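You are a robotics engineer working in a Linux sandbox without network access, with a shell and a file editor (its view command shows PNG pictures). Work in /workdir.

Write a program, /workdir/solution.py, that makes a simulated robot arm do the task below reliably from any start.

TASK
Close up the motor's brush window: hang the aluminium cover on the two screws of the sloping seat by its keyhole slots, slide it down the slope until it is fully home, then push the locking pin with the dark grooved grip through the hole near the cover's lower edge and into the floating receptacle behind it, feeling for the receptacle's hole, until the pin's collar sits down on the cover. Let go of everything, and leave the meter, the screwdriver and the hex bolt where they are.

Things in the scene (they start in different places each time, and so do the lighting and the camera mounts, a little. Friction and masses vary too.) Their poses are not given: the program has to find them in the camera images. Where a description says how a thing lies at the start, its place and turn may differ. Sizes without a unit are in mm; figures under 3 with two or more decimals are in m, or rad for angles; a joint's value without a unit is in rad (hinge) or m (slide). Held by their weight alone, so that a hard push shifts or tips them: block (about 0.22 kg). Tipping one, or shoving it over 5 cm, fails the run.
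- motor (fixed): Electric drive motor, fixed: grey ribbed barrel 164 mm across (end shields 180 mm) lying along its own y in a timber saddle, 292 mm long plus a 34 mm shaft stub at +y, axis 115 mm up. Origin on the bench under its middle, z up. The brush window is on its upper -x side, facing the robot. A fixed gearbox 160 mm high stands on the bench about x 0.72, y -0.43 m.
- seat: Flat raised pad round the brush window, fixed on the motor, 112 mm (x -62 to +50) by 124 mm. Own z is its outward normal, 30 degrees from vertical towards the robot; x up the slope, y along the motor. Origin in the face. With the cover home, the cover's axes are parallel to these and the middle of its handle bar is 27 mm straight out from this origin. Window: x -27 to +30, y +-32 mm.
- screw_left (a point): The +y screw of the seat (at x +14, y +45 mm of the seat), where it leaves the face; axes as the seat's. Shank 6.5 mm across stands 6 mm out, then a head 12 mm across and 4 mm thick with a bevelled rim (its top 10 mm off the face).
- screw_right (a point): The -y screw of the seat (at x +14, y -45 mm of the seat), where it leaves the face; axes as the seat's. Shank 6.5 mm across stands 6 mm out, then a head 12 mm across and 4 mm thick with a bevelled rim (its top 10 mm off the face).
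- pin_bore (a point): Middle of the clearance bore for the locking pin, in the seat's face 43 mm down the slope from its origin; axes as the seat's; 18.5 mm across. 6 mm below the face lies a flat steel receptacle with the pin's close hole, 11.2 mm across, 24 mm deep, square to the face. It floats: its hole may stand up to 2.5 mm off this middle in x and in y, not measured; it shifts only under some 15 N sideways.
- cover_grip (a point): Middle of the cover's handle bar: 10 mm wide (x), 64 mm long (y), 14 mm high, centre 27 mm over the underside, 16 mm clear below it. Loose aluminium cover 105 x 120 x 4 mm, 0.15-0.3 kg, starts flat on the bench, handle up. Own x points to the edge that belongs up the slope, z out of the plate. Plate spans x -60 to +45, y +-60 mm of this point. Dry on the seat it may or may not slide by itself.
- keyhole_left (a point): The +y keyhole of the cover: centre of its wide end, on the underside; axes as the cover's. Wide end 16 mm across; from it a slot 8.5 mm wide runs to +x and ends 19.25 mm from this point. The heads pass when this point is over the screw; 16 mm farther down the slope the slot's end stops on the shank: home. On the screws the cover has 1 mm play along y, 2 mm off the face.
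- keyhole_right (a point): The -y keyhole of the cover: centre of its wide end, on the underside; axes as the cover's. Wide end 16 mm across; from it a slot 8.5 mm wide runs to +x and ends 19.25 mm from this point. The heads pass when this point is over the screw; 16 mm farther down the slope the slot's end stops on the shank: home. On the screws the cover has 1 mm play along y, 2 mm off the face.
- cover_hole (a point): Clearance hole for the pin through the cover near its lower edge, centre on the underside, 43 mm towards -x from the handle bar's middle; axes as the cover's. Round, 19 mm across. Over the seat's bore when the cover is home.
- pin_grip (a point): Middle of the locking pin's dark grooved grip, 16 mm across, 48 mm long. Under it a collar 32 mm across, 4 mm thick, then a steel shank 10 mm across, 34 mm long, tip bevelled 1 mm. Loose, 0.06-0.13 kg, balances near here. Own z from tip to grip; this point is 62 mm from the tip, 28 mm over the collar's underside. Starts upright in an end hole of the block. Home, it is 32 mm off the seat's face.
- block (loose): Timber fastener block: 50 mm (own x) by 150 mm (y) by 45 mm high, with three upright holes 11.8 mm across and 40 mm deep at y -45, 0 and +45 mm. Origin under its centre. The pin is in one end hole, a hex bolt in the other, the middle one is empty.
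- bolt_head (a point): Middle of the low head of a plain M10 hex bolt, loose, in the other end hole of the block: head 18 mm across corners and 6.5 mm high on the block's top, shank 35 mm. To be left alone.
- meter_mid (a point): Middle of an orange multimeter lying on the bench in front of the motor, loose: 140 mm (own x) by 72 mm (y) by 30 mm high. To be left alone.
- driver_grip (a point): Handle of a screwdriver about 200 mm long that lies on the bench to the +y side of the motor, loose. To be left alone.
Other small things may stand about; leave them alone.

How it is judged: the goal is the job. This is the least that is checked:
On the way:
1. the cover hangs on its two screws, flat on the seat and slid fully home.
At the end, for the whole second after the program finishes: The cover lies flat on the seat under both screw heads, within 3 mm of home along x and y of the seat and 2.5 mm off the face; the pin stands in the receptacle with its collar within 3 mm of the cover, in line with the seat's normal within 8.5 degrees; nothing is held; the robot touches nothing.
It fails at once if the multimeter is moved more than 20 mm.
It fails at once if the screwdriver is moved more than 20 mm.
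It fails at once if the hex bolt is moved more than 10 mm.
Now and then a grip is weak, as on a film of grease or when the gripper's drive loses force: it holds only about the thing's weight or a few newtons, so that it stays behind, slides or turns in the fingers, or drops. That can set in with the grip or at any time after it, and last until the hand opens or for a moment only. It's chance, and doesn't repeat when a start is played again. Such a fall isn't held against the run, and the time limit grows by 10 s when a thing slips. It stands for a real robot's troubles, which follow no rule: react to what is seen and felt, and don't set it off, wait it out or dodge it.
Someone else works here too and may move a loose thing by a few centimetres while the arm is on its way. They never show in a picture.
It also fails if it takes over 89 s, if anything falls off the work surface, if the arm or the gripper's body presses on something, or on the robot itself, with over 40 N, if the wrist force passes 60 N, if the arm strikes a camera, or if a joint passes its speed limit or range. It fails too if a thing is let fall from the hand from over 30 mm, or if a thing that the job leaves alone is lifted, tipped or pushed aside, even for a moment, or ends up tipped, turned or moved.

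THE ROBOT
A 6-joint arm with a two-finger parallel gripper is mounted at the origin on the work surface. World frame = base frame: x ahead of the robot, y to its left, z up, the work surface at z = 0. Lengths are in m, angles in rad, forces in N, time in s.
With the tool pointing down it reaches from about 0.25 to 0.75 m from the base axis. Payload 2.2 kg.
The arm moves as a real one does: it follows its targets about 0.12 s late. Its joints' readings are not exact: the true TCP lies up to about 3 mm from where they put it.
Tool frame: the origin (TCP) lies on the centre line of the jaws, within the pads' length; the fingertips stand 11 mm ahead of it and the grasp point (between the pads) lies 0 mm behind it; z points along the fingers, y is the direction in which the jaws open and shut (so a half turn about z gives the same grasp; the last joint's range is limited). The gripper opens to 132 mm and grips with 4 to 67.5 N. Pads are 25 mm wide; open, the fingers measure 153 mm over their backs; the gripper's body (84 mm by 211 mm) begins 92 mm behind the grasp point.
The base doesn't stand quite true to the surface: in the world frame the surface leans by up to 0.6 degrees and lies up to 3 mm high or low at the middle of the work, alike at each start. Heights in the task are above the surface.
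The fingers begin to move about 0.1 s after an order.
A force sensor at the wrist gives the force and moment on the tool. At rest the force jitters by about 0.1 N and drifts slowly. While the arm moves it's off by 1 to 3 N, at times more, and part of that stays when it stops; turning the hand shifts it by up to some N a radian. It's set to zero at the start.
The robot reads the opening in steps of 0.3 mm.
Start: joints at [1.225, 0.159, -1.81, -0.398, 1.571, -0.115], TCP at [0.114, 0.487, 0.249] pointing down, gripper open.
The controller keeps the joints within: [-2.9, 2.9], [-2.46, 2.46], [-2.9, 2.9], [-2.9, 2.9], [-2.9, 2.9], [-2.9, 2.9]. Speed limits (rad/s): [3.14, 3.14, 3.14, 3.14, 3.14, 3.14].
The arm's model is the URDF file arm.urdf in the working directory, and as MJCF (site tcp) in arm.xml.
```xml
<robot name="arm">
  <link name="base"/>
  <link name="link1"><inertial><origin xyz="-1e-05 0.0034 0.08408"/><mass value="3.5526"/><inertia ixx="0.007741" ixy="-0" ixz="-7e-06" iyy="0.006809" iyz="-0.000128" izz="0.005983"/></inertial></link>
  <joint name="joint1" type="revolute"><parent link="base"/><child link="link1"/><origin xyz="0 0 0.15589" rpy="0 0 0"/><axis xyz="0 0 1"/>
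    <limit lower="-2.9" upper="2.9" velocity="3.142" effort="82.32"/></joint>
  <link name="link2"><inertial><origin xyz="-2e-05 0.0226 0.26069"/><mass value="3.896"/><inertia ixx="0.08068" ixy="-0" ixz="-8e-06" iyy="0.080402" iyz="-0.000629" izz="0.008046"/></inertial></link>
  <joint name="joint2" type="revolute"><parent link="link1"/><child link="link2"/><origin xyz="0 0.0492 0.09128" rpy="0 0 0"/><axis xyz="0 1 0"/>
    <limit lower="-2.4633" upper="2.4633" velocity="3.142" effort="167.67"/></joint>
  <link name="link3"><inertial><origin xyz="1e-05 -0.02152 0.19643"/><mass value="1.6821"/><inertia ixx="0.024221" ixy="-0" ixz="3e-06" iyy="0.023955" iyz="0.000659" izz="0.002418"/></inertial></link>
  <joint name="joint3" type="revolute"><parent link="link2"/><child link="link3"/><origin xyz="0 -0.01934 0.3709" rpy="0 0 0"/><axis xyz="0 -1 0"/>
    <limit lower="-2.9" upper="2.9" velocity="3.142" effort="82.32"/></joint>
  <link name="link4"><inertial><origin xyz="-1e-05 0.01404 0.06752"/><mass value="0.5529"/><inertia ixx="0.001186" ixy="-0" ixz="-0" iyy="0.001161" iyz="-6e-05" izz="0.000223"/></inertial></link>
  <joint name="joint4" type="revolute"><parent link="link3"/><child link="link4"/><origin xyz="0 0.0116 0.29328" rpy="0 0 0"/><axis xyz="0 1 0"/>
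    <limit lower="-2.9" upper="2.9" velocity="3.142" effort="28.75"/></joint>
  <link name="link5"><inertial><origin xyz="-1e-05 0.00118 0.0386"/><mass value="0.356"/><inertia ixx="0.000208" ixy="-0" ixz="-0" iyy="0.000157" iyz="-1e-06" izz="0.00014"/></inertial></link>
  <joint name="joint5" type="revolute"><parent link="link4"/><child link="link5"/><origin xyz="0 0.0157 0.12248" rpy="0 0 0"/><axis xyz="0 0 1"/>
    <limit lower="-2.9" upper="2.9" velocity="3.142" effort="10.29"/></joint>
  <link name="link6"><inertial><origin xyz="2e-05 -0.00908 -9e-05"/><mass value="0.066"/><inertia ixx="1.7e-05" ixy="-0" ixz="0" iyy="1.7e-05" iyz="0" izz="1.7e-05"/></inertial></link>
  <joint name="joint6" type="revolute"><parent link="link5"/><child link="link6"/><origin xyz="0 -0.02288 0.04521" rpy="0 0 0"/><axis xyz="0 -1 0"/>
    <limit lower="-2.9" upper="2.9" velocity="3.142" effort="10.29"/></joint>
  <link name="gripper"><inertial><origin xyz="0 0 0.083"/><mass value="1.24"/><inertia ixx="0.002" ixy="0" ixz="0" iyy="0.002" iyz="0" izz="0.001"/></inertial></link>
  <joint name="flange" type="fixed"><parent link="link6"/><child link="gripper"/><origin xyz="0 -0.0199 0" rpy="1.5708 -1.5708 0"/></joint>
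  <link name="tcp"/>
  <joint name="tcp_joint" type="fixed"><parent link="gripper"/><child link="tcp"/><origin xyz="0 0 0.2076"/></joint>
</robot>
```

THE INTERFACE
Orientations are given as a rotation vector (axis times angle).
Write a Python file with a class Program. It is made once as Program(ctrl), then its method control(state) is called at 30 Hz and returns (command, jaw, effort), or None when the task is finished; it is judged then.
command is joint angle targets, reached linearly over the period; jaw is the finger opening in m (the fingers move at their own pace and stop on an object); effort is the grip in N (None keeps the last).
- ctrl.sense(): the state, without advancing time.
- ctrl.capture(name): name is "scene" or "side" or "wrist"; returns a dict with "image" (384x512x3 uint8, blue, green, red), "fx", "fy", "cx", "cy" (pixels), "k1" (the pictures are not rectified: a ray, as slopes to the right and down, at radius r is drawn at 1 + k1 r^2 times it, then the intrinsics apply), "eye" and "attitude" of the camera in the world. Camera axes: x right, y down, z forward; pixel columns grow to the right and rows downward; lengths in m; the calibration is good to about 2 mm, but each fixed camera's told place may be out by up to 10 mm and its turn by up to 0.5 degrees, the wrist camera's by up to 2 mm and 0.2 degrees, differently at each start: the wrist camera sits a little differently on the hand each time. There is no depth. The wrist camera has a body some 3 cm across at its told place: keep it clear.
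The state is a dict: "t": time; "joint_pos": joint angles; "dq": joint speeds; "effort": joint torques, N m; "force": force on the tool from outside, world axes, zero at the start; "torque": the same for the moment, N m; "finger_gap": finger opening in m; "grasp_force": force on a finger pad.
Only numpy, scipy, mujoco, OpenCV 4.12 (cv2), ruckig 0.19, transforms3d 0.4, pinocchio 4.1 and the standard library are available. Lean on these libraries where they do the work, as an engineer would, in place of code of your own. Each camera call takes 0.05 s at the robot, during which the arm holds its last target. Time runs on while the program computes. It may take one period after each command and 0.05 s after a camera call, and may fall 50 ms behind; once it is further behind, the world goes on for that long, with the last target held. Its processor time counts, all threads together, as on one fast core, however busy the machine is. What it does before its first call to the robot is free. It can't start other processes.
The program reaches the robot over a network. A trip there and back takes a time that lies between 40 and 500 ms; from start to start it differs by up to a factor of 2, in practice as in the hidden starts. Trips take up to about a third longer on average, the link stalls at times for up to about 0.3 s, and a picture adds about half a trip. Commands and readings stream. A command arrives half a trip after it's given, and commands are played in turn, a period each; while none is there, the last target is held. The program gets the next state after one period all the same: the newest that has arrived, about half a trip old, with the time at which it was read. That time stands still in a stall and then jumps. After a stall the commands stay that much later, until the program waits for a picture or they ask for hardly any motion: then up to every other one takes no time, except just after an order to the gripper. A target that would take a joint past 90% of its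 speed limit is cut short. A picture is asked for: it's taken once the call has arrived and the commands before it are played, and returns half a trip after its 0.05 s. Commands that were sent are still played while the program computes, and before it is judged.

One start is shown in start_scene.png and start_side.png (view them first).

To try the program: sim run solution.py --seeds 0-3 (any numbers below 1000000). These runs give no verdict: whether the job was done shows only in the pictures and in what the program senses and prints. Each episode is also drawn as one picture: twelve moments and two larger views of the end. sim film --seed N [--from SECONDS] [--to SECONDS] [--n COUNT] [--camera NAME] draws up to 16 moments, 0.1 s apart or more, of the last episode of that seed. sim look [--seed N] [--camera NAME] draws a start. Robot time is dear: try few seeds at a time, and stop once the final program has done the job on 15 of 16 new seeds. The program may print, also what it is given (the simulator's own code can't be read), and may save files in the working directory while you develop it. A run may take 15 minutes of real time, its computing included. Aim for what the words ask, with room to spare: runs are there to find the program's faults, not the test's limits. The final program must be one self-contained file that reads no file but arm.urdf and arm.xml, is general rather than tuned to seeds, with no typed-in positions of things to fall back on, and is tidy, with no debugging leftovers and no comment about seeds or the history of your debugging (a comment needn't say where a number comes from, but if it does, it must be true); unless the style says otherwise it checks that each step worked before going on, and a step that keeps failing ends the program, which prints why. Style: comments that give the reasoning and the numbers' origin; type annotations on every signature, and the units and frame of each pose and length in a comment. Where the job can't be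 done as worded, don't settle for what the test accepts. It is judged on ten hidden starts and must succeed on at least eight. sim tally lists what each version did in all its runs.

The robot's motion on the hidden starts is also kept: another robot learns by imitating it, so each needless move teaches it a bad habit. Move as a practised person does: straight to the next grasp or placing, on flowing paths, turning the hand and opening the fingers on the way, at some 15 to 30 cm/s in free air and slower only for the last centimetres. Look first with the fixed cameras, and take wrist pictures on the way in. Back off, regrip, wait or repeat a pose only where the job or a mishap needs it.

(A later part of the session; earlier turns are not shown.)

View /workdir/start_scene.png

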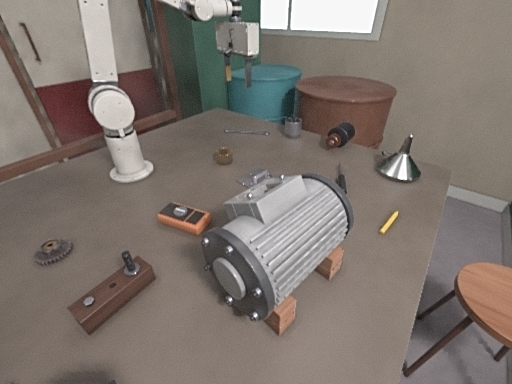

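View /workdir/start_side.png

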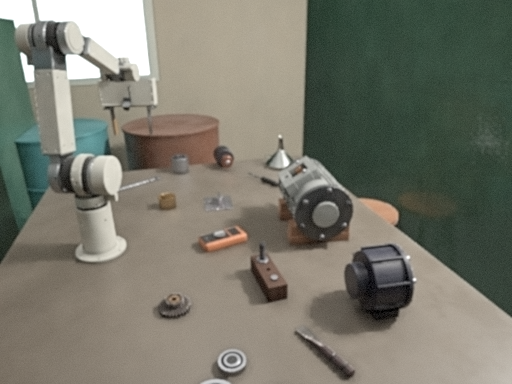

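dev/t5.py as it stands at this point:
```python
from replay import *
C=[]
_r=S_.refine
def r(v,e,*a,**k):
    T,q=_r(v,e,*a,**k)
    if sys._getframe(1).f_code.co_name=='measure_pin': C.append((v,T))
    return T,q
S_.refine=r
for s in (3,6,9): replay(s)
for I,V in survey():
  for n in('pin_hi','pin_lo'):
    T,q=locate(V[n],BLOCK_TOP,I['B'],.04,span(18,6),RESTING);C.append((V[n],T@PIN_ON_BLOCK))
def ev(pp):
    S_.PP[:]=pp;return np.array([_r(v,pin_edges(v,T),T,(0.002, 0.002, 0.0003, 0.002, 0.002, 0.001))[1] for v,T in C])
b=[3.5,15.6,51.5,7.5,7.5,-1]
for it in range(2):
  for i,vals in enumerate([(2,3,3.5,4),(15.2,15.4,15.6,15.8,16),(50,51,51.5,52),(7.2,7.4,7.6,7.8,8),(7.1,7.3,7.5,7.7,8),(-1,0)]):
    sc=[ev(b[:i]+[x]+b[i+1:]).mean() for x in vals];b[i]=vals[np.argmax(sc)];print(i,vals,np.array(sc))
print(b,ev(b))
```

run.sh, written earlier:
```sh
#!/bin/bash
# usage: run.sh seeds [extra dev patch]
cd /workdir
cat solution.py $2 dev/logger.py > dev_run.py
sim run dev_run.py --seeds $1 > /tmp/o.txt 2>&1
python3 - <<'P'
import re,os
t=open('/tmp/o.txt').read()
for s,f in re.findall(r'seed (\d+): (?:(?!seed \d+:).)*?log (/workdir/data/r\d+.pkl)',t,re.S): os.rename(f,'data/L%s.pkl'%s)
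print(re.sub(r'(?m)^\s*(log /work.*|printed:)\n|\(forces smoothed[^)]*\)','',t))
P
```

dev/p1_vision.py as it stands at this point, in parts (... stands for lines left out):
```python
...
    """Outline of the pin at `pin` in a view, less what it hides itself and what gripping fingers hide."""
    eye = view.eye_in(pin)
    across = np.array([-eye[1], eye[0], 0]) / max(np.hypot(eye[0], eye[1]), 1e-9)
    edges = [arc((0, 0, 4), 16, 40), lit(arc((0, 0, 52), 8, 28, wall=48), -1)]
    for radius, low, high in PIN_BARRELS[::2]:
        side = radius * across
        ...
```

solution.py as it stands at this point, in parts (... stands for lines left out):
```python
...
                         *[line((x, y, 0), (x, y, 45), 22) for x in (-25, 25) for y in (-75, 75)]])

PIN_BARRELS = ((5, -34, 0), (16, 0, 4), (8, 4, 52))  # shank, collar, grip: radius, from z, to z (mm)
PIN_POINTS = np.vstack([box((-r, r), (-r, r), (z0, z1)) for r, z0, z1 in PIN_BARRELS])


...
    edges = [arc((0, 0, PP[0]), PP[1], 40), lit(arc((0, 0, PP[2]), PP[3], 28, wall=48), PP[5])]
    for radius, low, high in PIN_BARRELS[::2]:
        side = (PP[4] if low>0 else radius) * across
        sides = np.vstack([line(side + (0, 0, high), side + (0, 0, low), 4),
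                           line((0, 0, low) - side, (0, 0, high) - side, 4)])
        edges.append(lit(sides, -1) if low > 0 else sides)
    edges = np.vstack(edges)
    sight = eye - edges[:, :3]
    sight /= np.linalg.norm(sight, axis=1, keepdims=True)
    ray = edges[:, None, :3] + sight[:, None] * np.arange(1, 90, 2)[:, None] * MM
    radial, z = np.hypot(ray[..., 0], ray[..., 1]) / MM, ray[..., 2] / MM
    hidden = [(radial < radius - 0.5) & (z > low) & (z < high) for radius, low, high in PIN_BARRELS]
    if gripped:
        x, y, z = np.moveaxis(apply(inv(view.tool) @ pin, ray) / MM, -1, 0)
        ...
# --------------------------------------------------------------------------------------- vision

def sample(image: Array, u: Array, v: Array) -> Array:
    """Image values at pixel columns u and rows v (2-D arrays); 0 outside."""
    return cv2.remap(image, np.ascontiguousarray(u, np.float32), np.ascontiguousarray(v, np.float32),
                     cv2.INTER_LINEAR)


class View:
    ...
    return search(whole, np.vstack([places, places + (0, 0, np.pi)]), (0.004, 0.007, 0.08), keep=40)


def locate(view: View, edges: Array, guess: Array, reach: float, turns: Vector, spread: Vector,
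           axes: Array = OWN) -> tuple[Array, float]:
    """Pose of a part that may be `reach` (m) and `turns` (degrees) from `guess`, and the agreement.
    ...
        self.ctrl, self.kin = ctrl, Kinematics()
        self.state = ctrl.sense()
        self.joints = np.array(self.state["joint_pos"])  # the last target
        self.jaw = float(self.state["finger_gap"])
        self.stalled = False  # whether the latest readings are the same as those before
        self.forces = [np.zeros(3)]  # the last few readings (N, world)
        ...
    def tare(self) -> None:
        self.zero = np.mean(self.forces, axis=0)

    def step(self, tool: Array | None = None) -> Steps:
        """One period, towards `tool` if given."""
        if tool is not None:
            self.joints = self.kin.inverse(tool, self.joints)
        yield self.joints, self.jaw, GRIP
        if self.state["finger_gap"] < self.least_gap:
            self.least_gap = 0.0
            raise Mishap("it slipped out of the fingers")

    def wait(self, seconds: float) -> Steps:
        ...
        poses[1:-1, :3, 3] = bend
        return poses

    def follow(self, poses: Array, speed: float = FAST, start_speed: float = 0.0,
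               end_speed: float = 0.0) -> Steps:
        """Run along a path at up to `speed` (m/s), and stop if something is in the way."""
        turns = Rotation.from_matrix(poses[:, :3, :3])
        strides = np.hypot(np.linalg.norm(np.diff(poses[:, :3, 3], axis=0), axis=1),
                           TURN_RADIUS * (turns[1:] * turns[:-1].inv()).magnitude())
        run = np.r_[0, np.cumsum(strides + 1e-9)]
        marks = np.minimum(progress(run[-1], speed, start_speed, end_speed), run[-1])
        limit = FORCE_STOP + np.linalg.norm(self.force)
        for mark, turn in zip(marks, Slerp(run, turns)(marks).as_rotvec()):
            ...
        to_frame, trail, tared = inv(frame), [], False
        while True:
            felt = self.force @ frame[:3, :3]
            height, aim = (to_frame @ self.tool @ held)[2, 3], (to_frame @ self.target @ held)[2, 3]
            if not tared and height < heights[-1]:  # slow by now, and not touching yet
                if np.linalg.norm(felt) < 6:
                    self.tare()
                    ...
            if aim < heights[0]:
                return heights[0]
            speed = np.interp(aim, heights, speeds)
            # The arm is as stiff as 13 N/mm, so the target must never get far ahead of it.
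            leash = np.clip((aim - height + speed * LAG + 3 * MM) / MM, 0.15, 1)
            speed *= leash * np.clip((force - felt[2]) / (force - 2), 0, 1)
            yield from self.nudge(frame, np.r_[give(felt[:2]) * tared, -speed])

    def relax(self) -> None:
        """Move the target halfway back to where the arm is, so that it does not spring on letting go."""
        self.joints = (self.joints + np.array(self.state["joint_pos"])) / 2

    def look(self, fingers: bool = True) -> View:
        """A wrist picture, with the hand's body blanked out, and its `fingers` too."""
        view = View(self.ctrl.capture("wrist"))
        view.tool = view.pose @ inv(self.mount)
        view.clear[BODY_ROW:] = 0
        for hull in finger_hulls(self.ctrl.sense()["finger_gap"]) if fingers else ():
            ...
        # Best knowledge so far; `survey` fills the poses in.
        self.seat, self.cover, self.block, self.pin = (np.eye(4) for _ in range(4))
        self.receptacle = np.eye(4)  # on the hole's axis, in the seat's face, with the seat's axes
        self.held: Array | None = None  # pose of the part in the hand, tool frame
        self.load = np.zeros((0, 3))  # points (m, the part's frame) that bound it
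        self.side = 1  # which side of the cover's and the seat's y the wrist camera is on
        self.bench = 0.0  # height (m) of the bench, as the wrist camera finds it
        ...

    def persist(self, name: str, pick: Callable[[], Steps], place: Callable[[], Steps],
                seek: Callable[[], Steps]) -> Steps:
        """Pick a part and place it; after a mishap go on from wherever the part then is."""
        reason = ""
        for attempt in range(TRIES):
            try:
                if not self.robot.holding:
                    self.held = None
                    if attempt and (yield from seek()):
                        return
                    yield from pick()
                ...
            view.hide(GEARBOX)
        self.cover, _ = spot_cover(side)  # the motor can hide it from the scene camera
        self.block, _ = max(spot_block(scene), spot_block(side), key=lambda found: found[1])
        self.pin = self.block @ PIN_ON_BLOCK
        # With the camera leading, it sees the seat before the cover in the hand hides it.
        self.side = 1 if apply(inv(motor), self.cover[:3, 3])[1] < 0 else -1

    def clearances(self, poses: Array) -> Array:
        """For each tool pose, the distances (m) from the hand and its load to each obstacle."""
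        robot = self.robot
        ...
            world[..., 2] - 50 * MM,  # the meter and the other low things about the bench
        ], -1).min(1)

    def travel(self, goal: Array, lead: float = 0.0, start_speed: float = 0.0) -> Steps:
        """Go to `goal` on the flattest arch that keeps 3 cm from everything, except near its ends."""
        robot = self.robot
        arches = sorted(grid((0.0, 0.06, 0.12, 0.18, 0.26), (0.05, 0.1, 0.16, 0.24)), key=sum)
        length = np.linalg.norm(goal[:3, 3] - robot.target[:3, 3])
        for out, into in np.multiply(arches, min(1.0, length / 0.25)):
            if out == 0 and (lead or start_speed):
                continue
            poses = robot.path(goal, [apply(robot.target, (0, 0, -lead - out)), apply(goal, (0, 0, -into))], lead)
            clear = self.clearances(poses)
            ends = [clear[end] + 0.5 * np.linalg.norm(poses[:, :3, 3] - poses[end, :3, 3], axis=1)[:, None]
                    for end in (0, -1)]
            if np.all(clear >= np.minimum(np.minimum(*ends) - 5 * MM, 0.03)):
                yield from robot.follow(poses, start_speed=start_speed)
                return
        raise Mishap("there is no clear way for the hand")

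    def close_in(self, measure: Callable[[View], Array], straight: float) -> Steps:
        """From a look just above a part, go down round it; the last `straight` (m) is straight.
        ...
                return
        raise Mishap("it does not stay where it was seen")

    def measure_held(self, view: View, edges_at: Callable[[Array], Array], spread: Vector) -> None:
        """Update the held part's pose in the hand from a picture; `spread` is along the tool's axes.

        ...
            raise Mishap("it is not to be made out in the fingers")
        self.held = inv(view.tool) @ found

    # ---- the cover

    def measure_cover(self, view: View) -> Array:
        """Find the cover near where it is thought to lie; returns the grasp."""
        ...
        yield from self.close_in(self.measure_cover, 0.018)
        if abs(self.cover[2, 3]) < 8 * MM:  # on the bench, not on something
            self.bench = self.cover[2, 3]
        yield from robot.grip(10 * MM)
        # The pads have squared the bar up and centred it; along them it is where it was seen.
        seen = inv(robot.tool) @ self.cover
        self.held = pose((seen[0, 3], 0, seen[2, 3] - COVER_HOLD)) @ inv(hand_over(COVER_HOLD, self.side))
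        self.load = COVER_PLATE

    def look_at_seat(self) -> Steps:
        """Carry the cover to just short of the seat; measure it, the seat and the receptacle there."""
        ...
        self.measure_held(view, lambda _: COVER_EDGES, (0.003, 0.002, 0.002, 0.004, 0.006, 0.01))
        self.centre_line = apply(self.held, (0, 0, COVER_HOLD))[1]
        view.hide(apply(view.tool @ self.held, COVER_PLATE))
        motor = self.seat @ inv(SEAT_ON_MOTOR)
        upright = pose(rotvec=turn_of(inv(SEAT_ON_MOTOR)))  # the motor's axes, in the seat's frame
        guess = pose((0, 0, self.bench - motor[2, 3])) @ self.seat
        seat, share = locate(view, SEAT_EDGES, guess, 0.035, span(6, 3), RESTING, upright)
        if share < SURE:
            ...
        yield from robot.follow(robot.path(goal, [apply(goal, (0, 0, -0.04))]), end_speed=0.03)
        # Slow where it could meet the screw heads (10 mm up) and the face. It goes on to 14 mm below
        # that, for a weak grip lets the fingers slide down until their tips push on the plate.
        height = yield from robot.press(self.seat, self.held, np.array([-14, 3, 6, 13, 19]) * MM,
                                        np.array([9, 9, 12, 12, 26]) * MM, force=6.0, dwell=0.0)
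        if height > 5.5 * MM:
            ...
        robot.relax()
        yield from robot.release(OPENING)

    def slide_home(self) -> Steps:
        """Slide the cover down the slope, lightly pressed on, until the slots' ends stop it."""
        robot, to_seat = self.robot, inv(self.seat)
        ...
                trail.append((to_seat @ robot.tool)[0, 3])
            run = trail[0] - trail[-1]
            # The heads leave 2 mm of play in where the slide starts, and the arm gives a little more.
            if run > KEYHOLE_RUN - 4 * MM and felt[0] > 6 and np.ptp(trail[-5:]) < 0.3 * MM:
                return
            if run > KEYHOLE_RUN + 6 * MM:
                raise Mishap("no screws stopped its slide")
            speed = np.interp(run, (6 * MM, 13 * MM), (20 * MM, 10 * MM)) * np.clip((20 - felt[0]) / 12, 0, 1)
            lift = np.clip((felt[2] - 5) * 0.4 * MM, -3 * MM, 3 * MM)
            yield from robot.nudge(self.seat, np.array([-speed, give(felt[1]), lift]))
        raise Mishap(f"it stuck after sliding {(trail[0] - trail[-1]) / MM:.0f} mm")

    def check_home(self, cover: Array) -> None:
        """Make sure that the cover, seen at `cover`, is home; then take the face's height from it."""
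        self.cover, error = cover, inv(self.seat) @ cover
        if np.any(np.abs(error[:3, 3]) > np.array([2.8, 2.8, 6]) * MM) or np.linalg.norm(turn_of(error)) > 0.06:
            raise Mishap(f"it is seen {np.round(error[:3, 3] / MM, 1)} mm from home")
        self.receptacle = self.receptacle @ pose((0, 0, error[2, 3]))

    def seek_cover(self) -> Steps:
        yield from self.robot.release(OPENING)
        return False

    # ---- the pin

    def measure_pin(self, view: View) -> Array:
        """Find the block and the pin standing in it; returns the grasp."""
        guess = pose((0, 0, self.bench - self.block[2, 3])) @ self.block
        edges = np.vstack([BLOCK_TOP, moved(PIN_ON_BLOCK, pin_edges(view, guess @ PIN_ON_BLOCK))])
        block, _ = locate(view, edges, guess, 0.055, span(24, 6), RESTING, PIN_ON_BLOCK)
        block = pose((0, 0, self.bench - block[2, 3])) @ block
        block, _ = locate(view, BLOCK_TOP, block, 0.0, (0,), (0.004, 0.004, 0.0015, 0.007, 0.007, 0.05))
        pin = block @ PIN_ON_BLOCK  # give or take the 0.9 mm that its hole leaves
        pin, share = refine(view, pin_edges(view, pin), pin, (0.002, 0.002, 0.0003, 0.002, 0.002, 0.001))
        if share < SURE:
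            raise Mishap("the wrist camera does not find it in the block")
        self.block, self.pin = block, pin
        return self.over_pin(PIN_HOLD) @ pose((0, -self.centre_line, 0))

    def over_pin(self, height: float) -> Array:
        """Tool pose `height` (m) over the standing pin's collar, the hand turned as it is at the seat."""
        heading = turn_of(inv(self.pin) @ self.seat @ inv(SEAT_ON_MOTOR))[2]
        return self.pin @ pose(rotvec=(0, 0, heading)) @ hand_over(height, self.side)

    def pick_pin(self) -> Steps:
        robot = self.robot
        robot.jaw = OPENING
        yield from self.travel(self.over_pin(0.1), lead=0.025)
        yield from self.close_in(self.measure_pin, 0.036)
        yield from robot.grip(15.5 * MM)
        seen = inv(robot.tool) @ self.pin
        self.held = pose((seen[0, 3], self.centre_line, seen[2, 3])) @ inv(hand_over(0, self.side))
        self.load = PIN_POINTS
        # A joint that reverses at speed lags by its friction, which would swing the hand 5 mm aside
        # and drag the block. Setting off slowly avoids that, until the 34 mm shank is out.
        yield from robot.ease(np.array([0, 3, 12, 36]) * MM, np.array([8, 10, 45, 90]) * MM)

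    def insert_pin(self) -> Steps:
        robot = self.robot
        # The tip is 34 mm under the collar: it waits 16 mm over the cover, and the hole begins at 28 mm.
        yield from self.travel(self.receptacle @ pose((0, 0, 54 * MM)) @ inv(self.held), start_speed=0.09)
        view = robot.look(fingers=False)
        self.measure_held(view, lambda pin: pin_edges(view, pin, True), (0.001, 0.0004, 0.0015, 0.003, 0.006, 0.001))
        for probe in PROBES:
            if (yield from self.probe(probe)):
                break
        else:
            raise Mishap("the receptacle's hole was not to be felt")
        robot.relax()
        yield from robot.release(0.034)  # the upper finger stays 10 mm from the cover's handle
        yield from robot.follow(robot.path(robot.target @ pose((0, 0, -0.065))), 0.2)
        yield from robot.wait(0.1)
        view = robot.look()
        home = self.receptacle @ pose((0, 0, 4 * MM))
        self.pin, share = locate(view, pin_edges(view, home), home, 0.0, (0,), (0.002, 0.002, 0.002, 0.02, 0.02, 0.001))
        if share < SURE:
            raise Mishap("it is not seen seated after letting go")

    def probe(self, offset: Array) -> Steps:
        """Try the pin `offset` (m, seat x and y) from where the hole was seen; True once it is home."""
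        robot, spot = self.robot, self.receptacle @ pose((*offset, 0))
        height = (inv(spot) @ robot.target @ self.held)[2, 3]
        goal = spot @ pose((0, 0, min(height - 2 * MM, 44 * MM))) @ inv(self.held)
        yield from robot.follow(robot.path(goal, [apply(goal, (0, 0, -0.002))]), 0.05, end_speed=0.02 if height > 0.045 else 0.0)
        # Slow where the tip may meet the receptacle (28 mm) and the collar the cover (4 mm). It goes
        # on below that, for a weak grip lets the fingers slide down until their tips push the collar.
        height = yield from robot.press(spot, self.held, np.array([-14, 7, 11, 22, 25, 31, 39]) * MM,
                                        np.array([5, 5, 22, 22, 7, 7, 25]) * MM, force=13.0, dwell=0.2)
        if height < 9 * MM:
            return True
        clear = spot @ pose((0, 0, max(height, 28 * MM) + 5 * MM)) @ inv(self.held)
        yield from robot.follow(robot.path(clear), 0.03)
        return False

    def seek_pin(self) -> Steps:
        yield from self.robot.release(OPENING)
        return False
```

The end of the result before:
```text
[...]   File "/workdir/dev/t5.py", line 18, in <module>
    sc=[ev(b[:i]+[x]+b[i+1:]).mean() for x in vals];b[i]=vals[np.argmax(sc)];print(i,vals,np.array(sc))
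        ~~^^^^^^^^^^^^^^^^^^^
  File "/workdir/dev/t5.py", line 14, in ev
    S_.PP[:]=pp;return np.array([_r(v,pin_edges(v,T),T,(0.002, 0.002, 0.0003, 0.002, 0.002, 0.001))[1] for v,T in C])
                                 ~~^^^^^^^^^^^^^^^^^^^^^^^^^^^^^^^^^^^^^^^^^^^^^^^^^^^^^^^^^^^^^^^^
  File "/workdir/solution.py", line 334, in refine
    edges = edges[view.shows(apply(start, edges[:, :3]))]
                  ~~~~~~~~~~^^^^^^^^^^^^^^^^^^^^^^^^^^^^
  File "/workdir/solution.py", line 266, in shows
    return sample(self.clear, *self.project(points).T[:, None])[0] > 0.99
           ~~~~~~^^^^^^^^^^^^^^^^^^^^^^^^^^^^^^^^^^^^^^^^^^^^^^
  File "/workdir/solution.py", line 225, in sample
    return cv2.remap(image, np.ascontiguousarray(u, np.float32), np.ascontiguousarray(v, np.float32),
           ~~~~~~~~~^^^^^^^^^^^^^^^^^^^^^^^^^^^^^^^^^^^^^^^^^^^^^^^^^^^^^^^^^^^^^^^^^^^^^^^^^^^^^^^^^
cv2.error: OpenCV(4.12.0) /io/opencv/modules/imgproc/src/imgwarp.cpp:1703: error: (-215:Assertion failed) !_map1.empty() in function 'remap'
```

```bash
cd /workdir/dev; sed -i 's/radial < radius - 0.5/radial < radius - 1.2/' ../solution.py;  OPENBLAS_NUM_THREADS=1 python3 t5.py | tail -8
```

```text
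5 (-1, 0) [0.65 0.65]
0 (2, 3, 3.5, 4) [0.63 0.65 0.65 0.66]
1 (15.2, 15.4, 15.6, 15.8, 16) [0.61 0.66 0.66 0.64 0.57]
2 (50, 51, 51.5, 52) [0.64 0.65 0.66 0.65]
3 (7.2, 7.4, 7.6, 7.8, 8) [0.61 0.64 0.65 0.66 0.64]
4 (7.1, 7.3, 7.5, 7.7, 8) [0.64 0.64 0.64 0.64 0.66]
5 (-1, 0) [0.65 0.66]
[4, 15.4, 51.5, 7.8, 8, 0] [0.64 0.60 0.62 0.64 0.67 0.72 0.75 0.68 0.71 0.68 0.67 0.59 0.55]
```

```bash
cd /workdir/dev; python3 - <<'E'
for p in ('../solution.py','p1_vision.py'):
    t=open(p).read()
    t=t.replace("line(side + (0, 0, high), side + (0, 0, low), 4)","line(side + (0, 0, low), side + (0, 0, high), 4)").replace("line((0, 0, low) - side, (0, 0, high) - side, 4)","line((0, 0, high) - side, (0, 0, low) - side, 4)")
    open(p,'w').write(t)
E
OPENBLAS_NUM_THREADS=1 python3 t5.py | tail -7
```

```text
0 (2, 3, 3.5, 4) [0.91 0.92 0.93 0.93]
1 (15.2, 15.4, 15.6, 15.8, 16) [0.88 0.92 0.93 0.92 0.84]
2 (50, 51, 51.5, 52) [0.91 0.92 0.93 0.93]
3 (7.2, 7.4, 7.6, 7.8, 8) [0.93 0.93 0.93 0.92 0.90]
4 (7.1, 7.3, 7.5, 7.7, 8) [0.81 0.90 0.93 0.92 0.89]
5 (-1, 0) [0.93 0.93]
[3.5, 15.6, 52, 7.6, 7.5, 0] [0.96 0.95 0.97 0.90 0.95 0.88 0.93 0.96 0.96 0.96 0.92 0.86]
```

```bash
cd /workdir/dev; python3 - <<'E'
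p='p1_vision.py';t=open(p).read()
def rep(a,b):
    global t
    assert a in t,a
    t=t.replace(a,b)
a=t.index("    edges = [arc((0, 0, 4), 16, 40)");b=t.index("    edges = np.vstack(edges)\n    sight")
t=t[:a]+'''    # Grooves and bevels make the collar and the grip look half a millimetre slimmer (measured).
    edges = [arc((0, 0, 3.5), 15.6, 40), lit(arc((0, 0, 51.7), 7.5, 28, wall=48), -1)]
    for radius, low, high, shade in ((5, -33, 0, 0), (7.5, 4, 52, -1)):
        side = radius * across
        edges += [lit(line(side + (0, 0, low), side + (0, 0, high), 3), shade),
                  lit(line((0, 0, high) - side, (0, 0, low) - side, 3), shade)]
    if eye[2] < 0.8 * np.linalg.norm(eye):  # seen from the side, the lower rims show as well
        edges += [arc((0, 0, 0.5), 15.6, 24), arc((0, 0, -33.5), 4.5, 12)]
'''+t[b:]
rep("radial < radius - 0.5","radial < radius - 1.2")
rep('''PIN_POINTS =''','''# A fallen pin rests on its collar's rim and its grip's end, so the grip dips by atan(8 / 48). This is
# its pose in a level frame on the bench; its x is level and its y is up.
PIN_LYING = pose((0, 0, 16.4 * MM), (np.pi / 2 + np.arctan(8 / 48), 0, 0))
LYING_EDGES = moved(PIN_LYING, np.vstack([
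    *[line((x, 0, low), (x, 0, high), 6) for r, low, high in ((5, -32, -2), (7.5, 6, 50)) for x in (-r, r)],
    *[line((-r, 0, z), (r, 0, z), 5) for r, z in ((5, -34), (15, 0), (15, 4), (7, 52))]]))
PIN_POINTS =''')
rep('''    """Image values at pixel columns u and rows v (2-D arrays); 0 outside."""
''','''    """Image values at pixel columns u and rows v (2-D arrays); 0 outside."""
    if u.size == 0:
        return np.zeros(u.shape + image.shape[2:], image.dtype)
''')
rep('''def locate(''','''def spot_fallen_pin(view: View) -> tuple[Array, float]:
    """Rough pose of a pin lying on the bench, from the wrist camera: its outline round a dark grip."""
    light, _, _ = view.tints()
    dark = np.clip(cv2.morphologyEx(light, cv2.MORPH_BLACKHAT, np.ones((25, 25))) / 0.6, 0, 1) * view.clear
    grip = apply(PIN_LYING, box((-3, 3), (0,), (12, 22, 32, 42)))
    middles = bench_places(0.005, (0,))
    middles = middles[np.argsort(-view.values(dark, box((-3, 3), (-3, 3), (12,)), planar(middles[:, :])))[:600]]
    places = (middles[:, None] + grid((0,), (0,), np.radians(np.arange(0, 360, 15)))).reshape(-1, 3)
    places[:, :2] -= (planar(places)[:, :2, :3] @ grip.mean(0))
    level, score = search(lambda poses, blur: view.edge_match(LYING_EDGES, poses, blur / 2)
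                          + 0.3 * view.values(dark, grip, poses), places, (0.002, 0.002, 0.08), keep=60)
    return level @ PIN_LYING, score


def locate(''')
rep('''    middles = middles[np.argsort(-view.values(dark, box((-3, 3), (-3, 3), (12,)), planar(middles[:, :])))[:600]]
''','''    darkness = [view.values(dark, box((-3, 3), (-3, 3), (12,)), planar(part)) for part in np.array_split(middles, 4)]
    middles = middles[np.argsort(-np.concatenate(darkness))[:600]]
''')
rep("-= (planar(places)[:, :2, :3] @ grip.mean(0))","-= planar(places)[:, :2, :3] @ grip.mean(0)")
open(p,'w').write(t)

p='p2_motion.py';t=open(p).read()
rep('''        if tool is not None:
            self.joints = self.kin.inverse(tool, self.joints)
        yield self.joints, self.jaw, GRIP
        if self.state["finger_gap"] < self.least_gap:
            self.least_gap = 0.0
''','''        self.previous = self.joints
        if tool is not None:
            self.joints = self.kin.inverse(tool, self.joints)
        yield self.joints, self.jaw, GRIP
        if self.state["finger_gap"] < self.least_gap:
            self.least_gap = 0.0
            stride = self.joints - self.previous
            for part in np.linspace(1, 0, 9)[1:]:  # brake smoothly
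                self.joints = self.joints + part * stride
                yield from self.step()
''')
rep("        self.jaw = float(self.state","        self.previous = self.joints  # the target before that\n        self.jaw = float(self.state")
rep("speed: float = FAST, start_speed: float = 0.0,\n               end_speed","speed: float = FAST, end_speed")
rep('''        marks = np.minimum(''','''        # Carry on at the speed that the target already has along the path.
        heading = poses[np.searchsorted(run, min(2 * MM, run[-1])), :3, 3] - poses[0, :3, 3]
        velocity = (self.target - self.kin.forward(self.previous))[:3, 3] / PERIOD
        start_speed = np.clip(velocity @ heading / (np.linalg.norm(heading) + 1e-9), 0, min(speed, run[-1]))
        marks = np.minimum(''')
rep('''            height, aim = (to_frame @ self.tool @ held)[2, 3], (to_frame @ self.target @ held)[2, 3]
''','''            place, goal = (to_frame @ self.tool @ held)[:3, 3], (to_frame @ self.target @ held)[:3, 3]
            height, aim = place[2], goal[2]
''')
rep('''            # The arm is as stiff''','''            if abs(aim - heights[-2]) < 1.5 * MM:
                # Friction leaves the arm up to 3 mm aside after a fast move, and its servos take that
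                # out only while it creeps. So it creeps, if need be, just short of the first contact.
                speed *= np.interp(np.linalg.norm((place - goal)[:2]), (0.6 * MM, 1.4 * MM), (1, 0.3))
            # The arm is as stiff''')
rep('''    def relax(self) -> None:
        """Move the target halfway back to where the arm is, so that it does not spring on letting go."""
        self.joints = (self.joints + np.array(self.state["joint_pos"])) / 2
''','''    def relax(self) -> Steps:
        """Take the target most of the way back to where a contact holds the arm, to ease the force."""
        stride = (self.state["joint_pos"] - self.joints) * 0.4
        for _ in range(2):
            self.joints = self.joints + stride
            yield from self.step()
''')
rep('''        view = View(self.ctrl.capture("wrist"))
        view.tool''','''        self.previous = self.joints  # the target is held meanwhile
        view = View(self.ctrl.capture("wrist"))
        view.tool''')
open(p,'w').write(t)

p='p3_job.py';t=open(p).read()
rep("TRIES = 4","TRIES = 5")
rep('''        self.held: Array | None = None  # pose of the part in the hand, tool frame
''','''        self.pin_in_block = True
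        self.pin_grasp = np.eye(4)  # tool pose in the pin's frame
        self.held = np.eye(4)  # pose of the part in the hand, tool frame
''')
rep("                    self.held = None\n","")
rep('''        """Pick a part and place it; after a mishap go on from wherever the part then is."""''','''        """Pick a part and place it; after a mishap go on from wherever the part then is.

        `seek` finds a part that is not in the hand, and returns True if it is in its place after all.
        """''')
rep("def travel(self, goal: Array, lead: float = 0.0, start_speed: float = 0.0)","def travel(self, goal: Array, lead: float = 0.0)")
rep('''"""Go to `goal` on the flattest arch that keeps 3 cm from everything, except near its ends."""''','''"""Back out `lead` (m), then go to `goal` on the flattest arch that keeps 3 cm from everything.

        Near its ends, where it has to be close to something, it need only draw away steadily.
        """''')
rep("if out == 0 and (lead or start_speed):","if out == 0 and lead:")
a=t.index("            ends = [clear[end]");b=t.index("                return\n        raise Mishap(\"there is no clear")
t=t[:a]+'''            away = [np.linalg.norm(poses[:, :3, 3] - poses[end, :3, 3], axis=1)[:, None] for end in (0, -1)]
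            need = np.minimum(clear[0] + 0.5 * away[0], clear[-1] + 0.5 * away[1]) - 0.03
            least = np.minimum(np.minimum(clear[0], clear[-1]), 0.015) - 5 * MM
            if np.all(clear >= np.clip(need, least, 0.03)):
                yield from robot.follow(poses)
'''+t[b:]
rep('''    def measure_held(''','''    def take(self, part: Array, grasp: Array, width: float, load: Array) -> Steps:
        """Grip the part at `part` across `width` (m); `grasp` is the tool's pose in the part's frame."""
        yield from self.robot.grip(width)
        # The pads square it up and centre it; along them it stays where it was seen.
        x, _, z = (inv(self.robot.tool) @ part @ grasp)[:3, 3]
        self.held, self.load = pose((x, self.centre_line, z)) @ inv(grasp), load

    def measure_held(''')
rep('''        yield from robot.grip(10 * MM)
        # The pads have squared the bar up and centred it; along them it is where it was seen.
        seen = inv(robot.tool) @ self.cover
        self.held = pose((seen[0, 3], 0, seen[2, 3] - COVER_HOLD)) @ inv(hand_over(COVER_HOLD, self.side))
        self.load = COVER_PLATE
''','''        yield from self.take(self.cover, hand_over(COVER_HOLD, self.side), 10 * MM, COVER_PLATE)
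''')
rep('''    # ---- the cover
''','''    def lookouts(self) -> list[Array]:
        """Tool poses from which to look for something that fell from the hand where it is now."""
        x, y, _ = self.robot.tool[:3, 3]
        bearing, radius = np.arctan2(y, x), min(np.hypot(x, y), 0.5)
        # High enough to clear the motor; the second shows what the fingers hide from the first.
        return [pose(rotvec=(0, 0, bearing + turn)) @ pose((radius - back, 0, 0), (0, 0, -bearing))
                @ hand_over(0.27, self.side) for turn, back in ((0, 0), (-0.25 * self.side, 0.07))]

    def look_past_motor(self) -> View:
        """A wrist picture with the motor blanked out as well."""
        view = self.robot.look()
        view.hide(apply(self.seat @ inv(SEAT_ON_MOTOR), MOTOR_HULL))
        return view

    def on_bench(self, level: Array) -> Array:
        """A level pose, raised or lowered to the bench."""
        return pose((0, 0, self.bench - level[2, 3])) @ level

    # ---- the cover
''')
rep('''        motor = self.seat @ inv(SEAT_ON_MOTOR)
        upright''','''        upright''')
rep("guess = pose((0, 0, self.bench - motor[2, 3])) @ self.seat","guess = self.on_bench(self.seat @ inv(SEAT_ON_MOTOR)) @ SEAT_ON_MOTOR")
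a=t.index("        height = yield from robot.press(self.seat");b=t.index("    def slide_home")
t=t[:a]+'''        height = yield from robot.press(self.seat, self.held, np.array([-14, 3, 6, 13, 20]) * MM,
                                        np.array([9, 9, 13, 13, 22]) * MM, force=6.0, dwell=0.0)
        if height > 5.5 * MM:
            raise Mishap(f"it landed on the screw heads, {height / MM:.0f} mm off the face")
        landed = robot.tool
        yield from robot.relax()
        try:
            yield from self.slide_home()
            yield from robot.relax()
            view = robot.look()
            self.measure_held(view, lambda _: COVER_EDGES, (0.002, 0.001, 0.002, 0.006, 0.01, 0.01))
            self.check_home(view.tool @ self.held)
        except Mishap:
            if robot.holding:  # back from under the heads, or it could not be lifted off
                yield from robot.follow(robot.path(landed), 0.015)
                yield from robot.wait(0.3)
            raise
        yield from robot.release(OPENING)

'''+t[b:]
rep("np.ptp(trail[-5:]) < 0.3 * MM","np.ptp(trail[-4:]) < 0.5 * MM")
rep("speed = np.interp(run, (6 * MM, 13 * MM), (20 * MM, 10 * MM)) * np.clip((20 - felt[0]) / 12, 0, 1)","speed = np.interp(run, (5 * MM, 12 * MM), (18 * MM, 8 * MM)) * np.clip((22 - felt[0]) / 14, 0, 1)")
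rep("np.clip((felt[2] - 5) * 0.4 * MM, -3 * MM, 3 * MM)","np.clip((felt[2] - 5) * 0.5 * MM, -4 * MM, 5 * MM)")
a=t.index("    def check_home");b=t.index("    # ---- the pin")
t=t[:a]+'''    def check_home(self, cover: Array) -> None:
        """Make sure that the cover, seen at `cover`, is home."""
        self.cover, error = cover, inv(self.seat) @ cover
        if np.any(np.abs(error[:3, 3]) > np.array([2.8, 2.8, 6]) * MM) or np.linalg.norm(turn_of(error)) > 0.06:
            raise Mishap(f"it is seen {np.round(error[:3, 3] / MM, 1)} mm from home")

    def seek_cover(self) -> Steps:
        """Find the cover again: where it was, on the seat, or on the bench, perhaps leaning on something."""
        robot = self.robot
        yield from robot.release(OPENING)
        view = robot.look()
        for guess in (self.cover, self.seat @ pose((0, 0, 4 * MM))):
            if view.shows(guess[None, :3, 3] + (0, 0, 0))[0] or np.linalg.norm((guess - view.tool)[:3, 3]) < 0.1:
                cover, share = locate(view, COVER_EDGES, guess, 0.055, span(30, 6), (*RESTING[:3], 0.05, 0.05, 0.05))
                if share > 0.7:
                    self.cover = cover
                    return False
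        for lookout in self.lookouts():
            yield from self.travel(lookout, lead=0.02)
            view = robot.look()
            fits = [locate(view, COVER_EDGES, self.seat @ pose((0, 0, 4 * MM)), 0.055, span(30, 6), LEANING)]
            view.hide(apply(self.seat @ inv(SEAT_ON_MOTOR), MOTOR_HULL))
            level, share = locate(view, COVER_EDGES, self.on_bench(spot_cover(view)[0]), 0.035, span(180, 6), RESTING)
            fits.append((level, share))
            # An edge up on the meter or the block tilts it by 15 to 25 degrees.
            for lean, towards in grid((0.2, 0.4), np.arange(8) * np.pi / 4) if share < 0.8 else ():
                tilt = pose((0, 0, 0.06 * np.sin(lean)), lean * np.array([np.cos(towards), np.sin(towards), 0]))
                fits.append(locate(view, COVER_EDGES, level @ tilt, 0.015, span(12, 6), LEANING))
            cover, share = max(fits, key=lambda fit: fit[1])
            if share > 0.6:
                self.cover = cover
                return False
        raise Mishap("it is nowhere to be seen lying handle up")

'''+t[b:]
rep('''            if view.shows(guess[None, :3, 3] + (0, 0, 0))[0] or np.linalg.norm((guess - view.tool)[:3, 3]) < 0.1:
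                cover, share = locate(view, COVER_EDGES, guess, 0.055, span(30, 6), (*RESTING[:3], 0.05, 0.05, 0.05))
                if share > 0.7:
                    self.cover = cover
                    return False
''','''            cover, share = locate(view, COVER_EDGES, guess, 0.055, span(30, 6), LEANING)
            if share > 0.7 and view.shows(apply(cover, COVER_EDGES[:, :3])).mean() > 0.5:
                self.cover = cover
                return False
''')
rep("SURE =","LEANING = (0.005, 0.005, 0.006, 0.08, 0.08, 0.08)  # the same for one that may be propped up\nSURE =")
a=t.index("    # ---- the pin")
t=t[:a]+'''    # ---- the pin

    def measure_pin(self, view: View) -> Array:
        """Find the pin near where it is thought to be; returns the grasp."""
        if self.pin_in_block:
            # The pin tells the block's ends apart, but has 0.9 mm of play in its hole, so the block
            # alone gives the distance, and then the pin alone its place.
            guess = self.on_bench(self.block)
            edges = np.vstack([BLOCK_TOP, moved(PIN_ON_BLOCK, pin_edges(view, guess @ PIN_ON_BLOCK))])
            block, _ = locate(view, edges, guess, 0.055, span(24, 6), RESTING, PIN_ON_BLOCK)
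            block, _ = locate(view, BLOCK_TOP, self.on_bench(block), 0.0, (0,), (0.004, 0.004, 0.0015, *RESTING[3:]))
            pin = block @ PIN_ON_BLOCK @ pose(rotvec=(0, 0, turn_of(inv(block) @ self.seat @ inv(SEAT_ON_MOTOR))[2]))
            pin, share = refine(view, pin_edges(view, pin), pin, (0.002, 0.002, 0.0003, 0.002, 0.002, 0.001))
        else:
            block, level = self.block, pose(rotvec=turn_of(inv(self.pin)))
            pin, _ = locate(view, pin_edges(view, self.pin), self.pin, 0.03, span(24, 6), RESTING, level)
            pin, share = refine(view, pin_edges(view, pin), pin, (0.003, 0.003, 0.0015, 0.03, 0.03, 0.05), level)
        if share < SURE:
            raise Mishap("the wrist camera does not find it")
        self.block, self.pin = block, pin
        return pin @ self.pin_grasp @ pose((0, -self.centre_line, 0))

    def pick_pin(self) -> Steps:
        robot = self.robot
        robot.jaw = OPENING if self.pin_in_block else 0.04
        yield from self.travel(self.pin @ self.pin_grasp @ pose((0, 0, -0.07)), lead=0.025)
        yield from self.close_in(self.measure_pin, 0.036)
        yield from self.take(self.pin, self.pin_grasp, 15.5 * MM, PIN_POINTS)
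        # A joint that reverses at speed lags by its friction, which would swing the hand 5 mm aside
        # and drag the block. Setting off slowly avoids that, until the 34 mm shank is out.
        yield from robot.ease(np.array([0, 3, 12, 36]) * MM, np.array([8, 10, 45, 90]) * MM)

    def insert_pin(self) -> Steps:
        robot = self.robot
        # The tip waits 34 mm over the cover: as far as the pin can have slid without dropping.
        above = self.receptacle @ pose((0, 0, 72 * MM))
        # With the jaws along the slope the hand clears the handle, whichever way round it is.
        self.held = min((self.held, self.held @ pose(rotvec=(0, 0, np.pi))),
                        key=lambda held: robot.strain(above @ inv(held)))
        yield from self.travel(above @ inv(self.held), lead=0.03 if self.pin_in_block else 0.0)
        self.pin_in_block = False
        self.measure_held_pin()
        for offset in PROBES:
            if (yield from self.probe(offset)):
                break
        else:
            raise Mishap("the receptacle's hole was not to be felt")
        yield from robot.relax()
        yield from robot.release(0.034)  # the upper finger stays 10 mm from the cover's handle
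        yield from robot.follow(robot.path(robot.target @ pose((0, 0, -0.065))), 0.2)
        if not self.pin_is_home(robot.look()):
            raise Mishap("it is not seen seated after letting go")

    def measure_held_pin(self) -> None:
        view = self.robot.look(fingers=False)  # it shows between them
        self.measure_held(view, lambda pin: pin_edges(view, pin, True), (0.001, 0.0004, 0.0015, 0.003, 0.006, 0.001))

    def probe(self, offset: Array) -> Steps:
        """Try the pin `offset` (m, seat x and y) from where the hole was seen; True once it is home."""
        robot, spot = self.robot, self.receptacle @ pose((*offset, 0))
        height = (inv(spot) @ robot.target @ self.held)[2, 3]
        goal = spot @ pose((0, 0, min(height - MM, 42 * MM))) @ inv(self.held)
        yield from robot.follow(robot.path(goal), 0.1, end_speed=0.02 if height > 50 * MM else 0.0)
        # Slow where the tip may meet the receptacle (28 mm) and the collar the cover (4 mm). It goes
        # on below that, for a weak grip lets the fingers slide down until their tips push the collar.
        height = yield from robot.press(spot, self.held, np.array([-16, 7, 11, 22, 25, 32, 39]) * MM,
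                                        np.array([5, 5, 22, 22, 7, 7, 20]) * MM, force=13.0, dwell=0.2)
        if height < 9 * MM:
            return True
        on_face = abs(height - 28 * MM) < 4 * MM
        clear = pose(spot[:3, 2] * (6 * MM if on_face else 35 * MM)) @ robot.tool
        yield from robot.relax()
        yield from robot.follow(robot.path(clear), 0.025)
        if not on_face:
            raise Mishap(f"it was stopped {height / MM - 4:.0f} mm short, so it has moved in the fingers")
        return False

    def pin_is_home(self, view: View) -> bool:
        """Whether the picture shows the pin with its collar down on the cover."""
        home = self.receptacle @ pose((0, 0, 4 * MM))
        pin, share = refine(view, pin_edges(view, home), home, (0.0015, 0.0015, 0.002, 0.03, 0.03, 0.001))
        return share > SURE and np.linalg.norm((pin - home)[:3, 3]) < 6 * MM

    def seek_pin(self) -> Steps:
        """Find the pin again: in the block, at the seat, or lying on the bench. True if it is home."""
        robot = self.robot
        yield from robot.release(0.034)
        lookouts = self.lookouts()
        if np.linalg.norm((robot.tool - self.receptacle)[:3, 3]) < 0.13:
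            yield from self.travel(self.receptacle @ hand_over(0.11, self.side), lead=0.03)
            view = robot.look()
            if self.pin_is_home(view):
                return True
            if self.seek_pin_in_bore(view):
                return False
        elif self.pin_in_block and np.linalg.norm((robot.tool - self.pin)[:2, 3]) < 0.1:
            robot.jaw = OPENING
            yield from self.travel(self.pin @ hand_over(0.13, self.side))
            try:
                self.measure_pin(robot.look())
                return False
            except Mishap:
                pass
        robot.jaw = 0.13  # out of the camera's way
        for lookout in lookouts:
            yield from self.travel(lookout, lead=0.02)
            view = self.look_past_motor()
            pin = pose((0, 0, self.bench)) @ spot_fallen_pin(view)[0]
            pin, share = refine(view, pin_edges(view, pin), pin, RESTING, pose(rotvec=turn_of(inv(pin))))
            if share > 0.55:
                self.pin, self.pin_in_block, self.pin_grasp = pin, False, self.slanting_grasp(pin)
                return False
        raise Mishap("it is nowhere to be seen")

    def seek_pin_in_bore(self, view: View) -> bool:
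        """Look for the pin stuck part of the way in, or leaning in the bore with its tip on the receptacle."""
        guesses = [self.receptacle @ pose((0, 0, height * MM)) for height in (12, 20, 28)]
        for lean, towards in grid((0.2, 0.4, 0.6), np.radians(span(60, 20))):  # gravity leans it downhill
            tilt = lean * np.array([np.sin(towards), -np.cos(towards), 0])
            guesses.append(self.seat @ pose(BORE - (0, 0, 3 * MM), tilt) @ pose((0, 0, 33 * MM)))
        pin, share = max((locate(view, pin_edges(view, guess), guess, 0.005, (0,), (0.002,) * 3 + (0.1, 0.1, 0.001))
                          for guess in guesses), key=lambda fit: fit[1])
        if share > 0.6:
            self.pin, self.pin_in_block, self.pin_grasp = pin, False, hand_over(PIN_HOLD, self.side)
        return share > 0.6

    def slanting_grasp(self, pin: Array) -> Array:
        """Tool pose (pin frame) for a pin lying at `pin`, as near to along its axis as can be.

        Leaning 45 degrees towards the grip's end, the hand's body is still 5 cm over the bench. The
        TCP is raised so that the fingertips' corners stay 3 mm off it.
        """
        for lean in np.radians((45, 37, 30)):
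            raised = (11 * np.cos(lean) + 12.5 * np.sin(lean) + 3 - 11) * MM  # the grip's axis is 11 mm up
            slant = pose((0, raised, PIN_HOLD + 4 * MM), (lean - turn_of(PIN_LYING)[0], 0, 0))
            grasp = min((slant @ hand_over(0, side) for side in (1, -1)),
                        key=lambda option: self.robot.strain(pin @ option))
            if self.robot.strain(pin @ grasp) < np.inf and self.clearances((pin @ grasp)[None])[0, :2].min() > 0.01:
                return grasp
        raise Mishap("it lies where the hand cannot get at it")
'''
rep('''        self.side = 1 if apply(inv(motor), self.cover[:3, 3])[1] < 0 else -1
''','''        self.side = 1 if apply(inv(motor), self.cover[:3, 3])[1] < 0 else -1
        self.pin, self.pin_grasp = self.standing_pin(self.block), hand_over(PIN_HOLD, self.side)
''')
rep("        self.pin = self.block @ PIN_ON_BLOCK\n","")
rep("block @ PIN_ON_BLOCK @ pose(rotvec=(0, 0, turn_of(inv(block) @ self.seat @ inv(SEAT_ON_MOTOR))[2]))","self.standing_pin(block)")
rep('''    def measure_pin(''','''    def standing_pin(self, block: Array) -> Array:
        """Pose of the pin in the block at `block`, turned like the motor so that the hand need not turn."""
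        return block @ PIN_ON_BLOCK @ pose(rotvec=(0, 0, turn_of(inv(block) @ self.seat @ inv(SEAT_ON_MOTOR))[2]))

    def measure_pin(''')
open(p,'w').write(t)
p='p2_motion.py';t=open(p).read()
rep('''    def step(self''','''    def strain(self, tool: Array) -> float:
        """How far (rad) the joints must turn to reach `tool`; infinite if the arm can't, or would be cramped."""
        try:
            joints = self.kin.inverse(tool, self.joints)
        except Mishap:
            return np.inf
        # The links from the forearm's end on must clear the bench's clutter and the arm's own column.
        wrist = self.kin.data.xpos[4:7]
        if wrist[:, 2].min() < 0.09 or np.hypot(wrist[:, 0], wrist[:, 1]).min() < 0.16:
            return np.inf
        return float(np.linalg.norm(joints - self.joints))

    def step(self''')
open(p,'w').write(t)
E
cat p1_vision.py p2_motion.py p3_job.py > ../solution.py; cd ..; dev/run.sh 3,6,9,10 dev/spy.py
```

```text
seed 3: ran (27.71 s, 0.24 s of it while the program computed)
  peaks : {'wrist_N': 22.11, 'joint_speed': 0.3}; upsets: ['cover was moved 25 mm at 3.0 s']
    25.3 s, pin: it is not seen seated after letting go
    Done: the cover is home and the pin is seated.
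    @4.1 cover 414.3 -232.8 2.5 [0.98] | @5.2 cover 414.8 -232.8 2.7 [0.96] | held 0.2 -0.6 24.1 t-0.0 [0.91] | rec -2.5 1.2 m0.86 | @7.8 seat z210.6 [0.81] | @10.9 press h-0.6 xy 16.5 -0.0 F -1.1 0.0 3.6 | @12.4 slid 0.4 1.3 -0.1 F 7.5 -2.3 -1.8 | held 0.3 -0.5 23.7 t-0.1 [0.99] | home 0.4 1.3 0.8 | @14.8 pin 461.5 287.1 47.2 [0.82 0.71 0.90] | @15.9 pin 462.0 287.3 46.8 [0.87 0.76 0.94] | held 0.2 -1.4 31.6 t0.0 [0.76] | @24.1 press h4.7 xy 1.5 -0.3 F -7.5 2.0 19.7 [0.44 0.50]
seed 6: ran (35.43 s, 0.77 s of it while the program computed)
  peaks : {'wrist_N': 23.43, 'joint_speed': 0.69}
    25.7 s, pin: it is not seen seated after letting go
    29.5 s, pin: it is nowhere to be seen
    31.9 s, pin: it is nowhere to be seen
    32.9 s, pin: it lies where the hand cannot get at it
    33.9 s, pin: it lies where the hand cannot get at it
    Stopped: 5 tries with the pin failed; in the last, it lies where the hand cannot get at it.
    @3.7 cover 461.9 258.5 2.8 [0.97] | @4.8 cover 461.8 258.6 3.1 [0.94] | held -0.4 -0.3 23.9 t-0.0 [0.81] | rec -1.2 -0.5 m0.90 | @7.5 seat z211.3 [0.71] | @11.0 press h0.9 xy 16.7 -0.1 F -1.5 -0.3 4.3 | @12.6 slid -1.0 1.0 1.5 F 6.3 -3.4 -1.5 | held -0.1 -0.8 23.6 t-0.1 [0.96] | home -0.5 0.8 2.1 | @15.0 pin 419.9 -291.3 48.3 [0.88 0.83 0.91] | @16.2 pin 420.0 -291.3 48.2 [0.90 0.84 0.95] | held 0.3 -0.5 29.2 t-0.1 [0.84] | @24.5 press h4.1 xy 1.3 -0.1 F -9.4 0.2 20.9 [0.23 0.38 0.50 0.50 0.42 0.38 0.48 0.33 0.40 0.49 0.55 0.54 0.38 0.25 0.31 0.29 0.37 0.36 0.55 0.30 0.37 0.44 0.37 0.31 0.28 0.27 0.47 0.37 0.41 0.23 0.60 0.57]
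seed 9: ran (27.82 s, 0.21 s of it while the program computed)
  peaks : {'wrist_N': 24.83, 'joint_speed': 0.34}; upsets: ['cover was moved 22 mm at 2.9 s']
    Done: the cover is home and the pin is seated.
    @3.6 cover 406.4 269.0 0.4 [0.95] | @4.8 cover 406.7 269.3 1.1 [0.91] | held -0.3 0.1 23.3 t-0.1 [0.97] | rec 0.2 0.0 m0.82 | @7.7 seat z209.7 [0.73] | @11.2 press h0.8 xy 16.6 -0.2 F -0.6 0.2 4.7 | @12.6 slid -0.6 1.3 2.3 F 6.1 0.6 -1.1 | held -0.4 -0.1 23.2 t-0.3 [0.93] | home -0.6 1.3 2.9 | @15.2 pin 370.0 -288.6 46.4 [0.89 0.85 0.91] | @16.4 pin 370.3 -288.6 46.6 [0.80 0.84 0.78] | held 0.8 0.2 28.9 t-1.3 [0.51 0.64 0.64 0.54 0.66 0.63 0.64 0.36 0.34 0.39 0.35] | @25.0 press h4.4 xy 1.3 -0.5 F -7.9 4.2 21.1 | final -299.4 -160.0 9.2 [0.47] []
seed 10: ran (28.87 s, 0.3 s of it while the program computed)
  peaks : {'wrist_N': 19.04, 'joint_speed': 0.38}
    Done: the cover is home and the pin is seated.
    @4.1 cover 459.7 -213.1 1.6 [0.93] | @5.2 cover 459.8 -212.9 1.5 [0.98] | held 0.2 -2.3 25.0 t-0.1 [0.88] | rec -1.8 2.0 m0.88 | @8.1 seat z209.3 [0.79] | @11.6 press h-1.9 xy 16.8 0.7 F -0.5 0.1 4.2 | @13.0 slid 0.3 0.7 -0.9 F 7.0 -0.1 -1.4 | held 0.2 -2.1 24.7 t-0.2 [0.97] | home 0.3 0.7 0.3 | @15.7 pin 429.6 218.1 45.9 [0.77 0.68 0.85] | @17.0 pin 429.8 218.2 45.4 [0.84 0.84 0.84] | held 0.5 -2.4 29.8 t-0.0 [0.57 0.50 0.45 0.33 0.42 0.51 0.45 0.32 0.24 0.44 0.55] | @26.1 press h2.4 xy 2.1 -0.3 F -4.7 -0.0 15.5 | final -293.4 231.6 6.3 [0.46] []
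seed 3 drawn, picture: /workdir/pics/film_36_3.png
seed 6 drawn, picture: /workdir/pics/film_36_6.png
seed 9 drawn, picture: /workdir/pics/film_36_9.png
seed 10 drawn, picture: /workdir/pics/film_36_10.png
4 run
```

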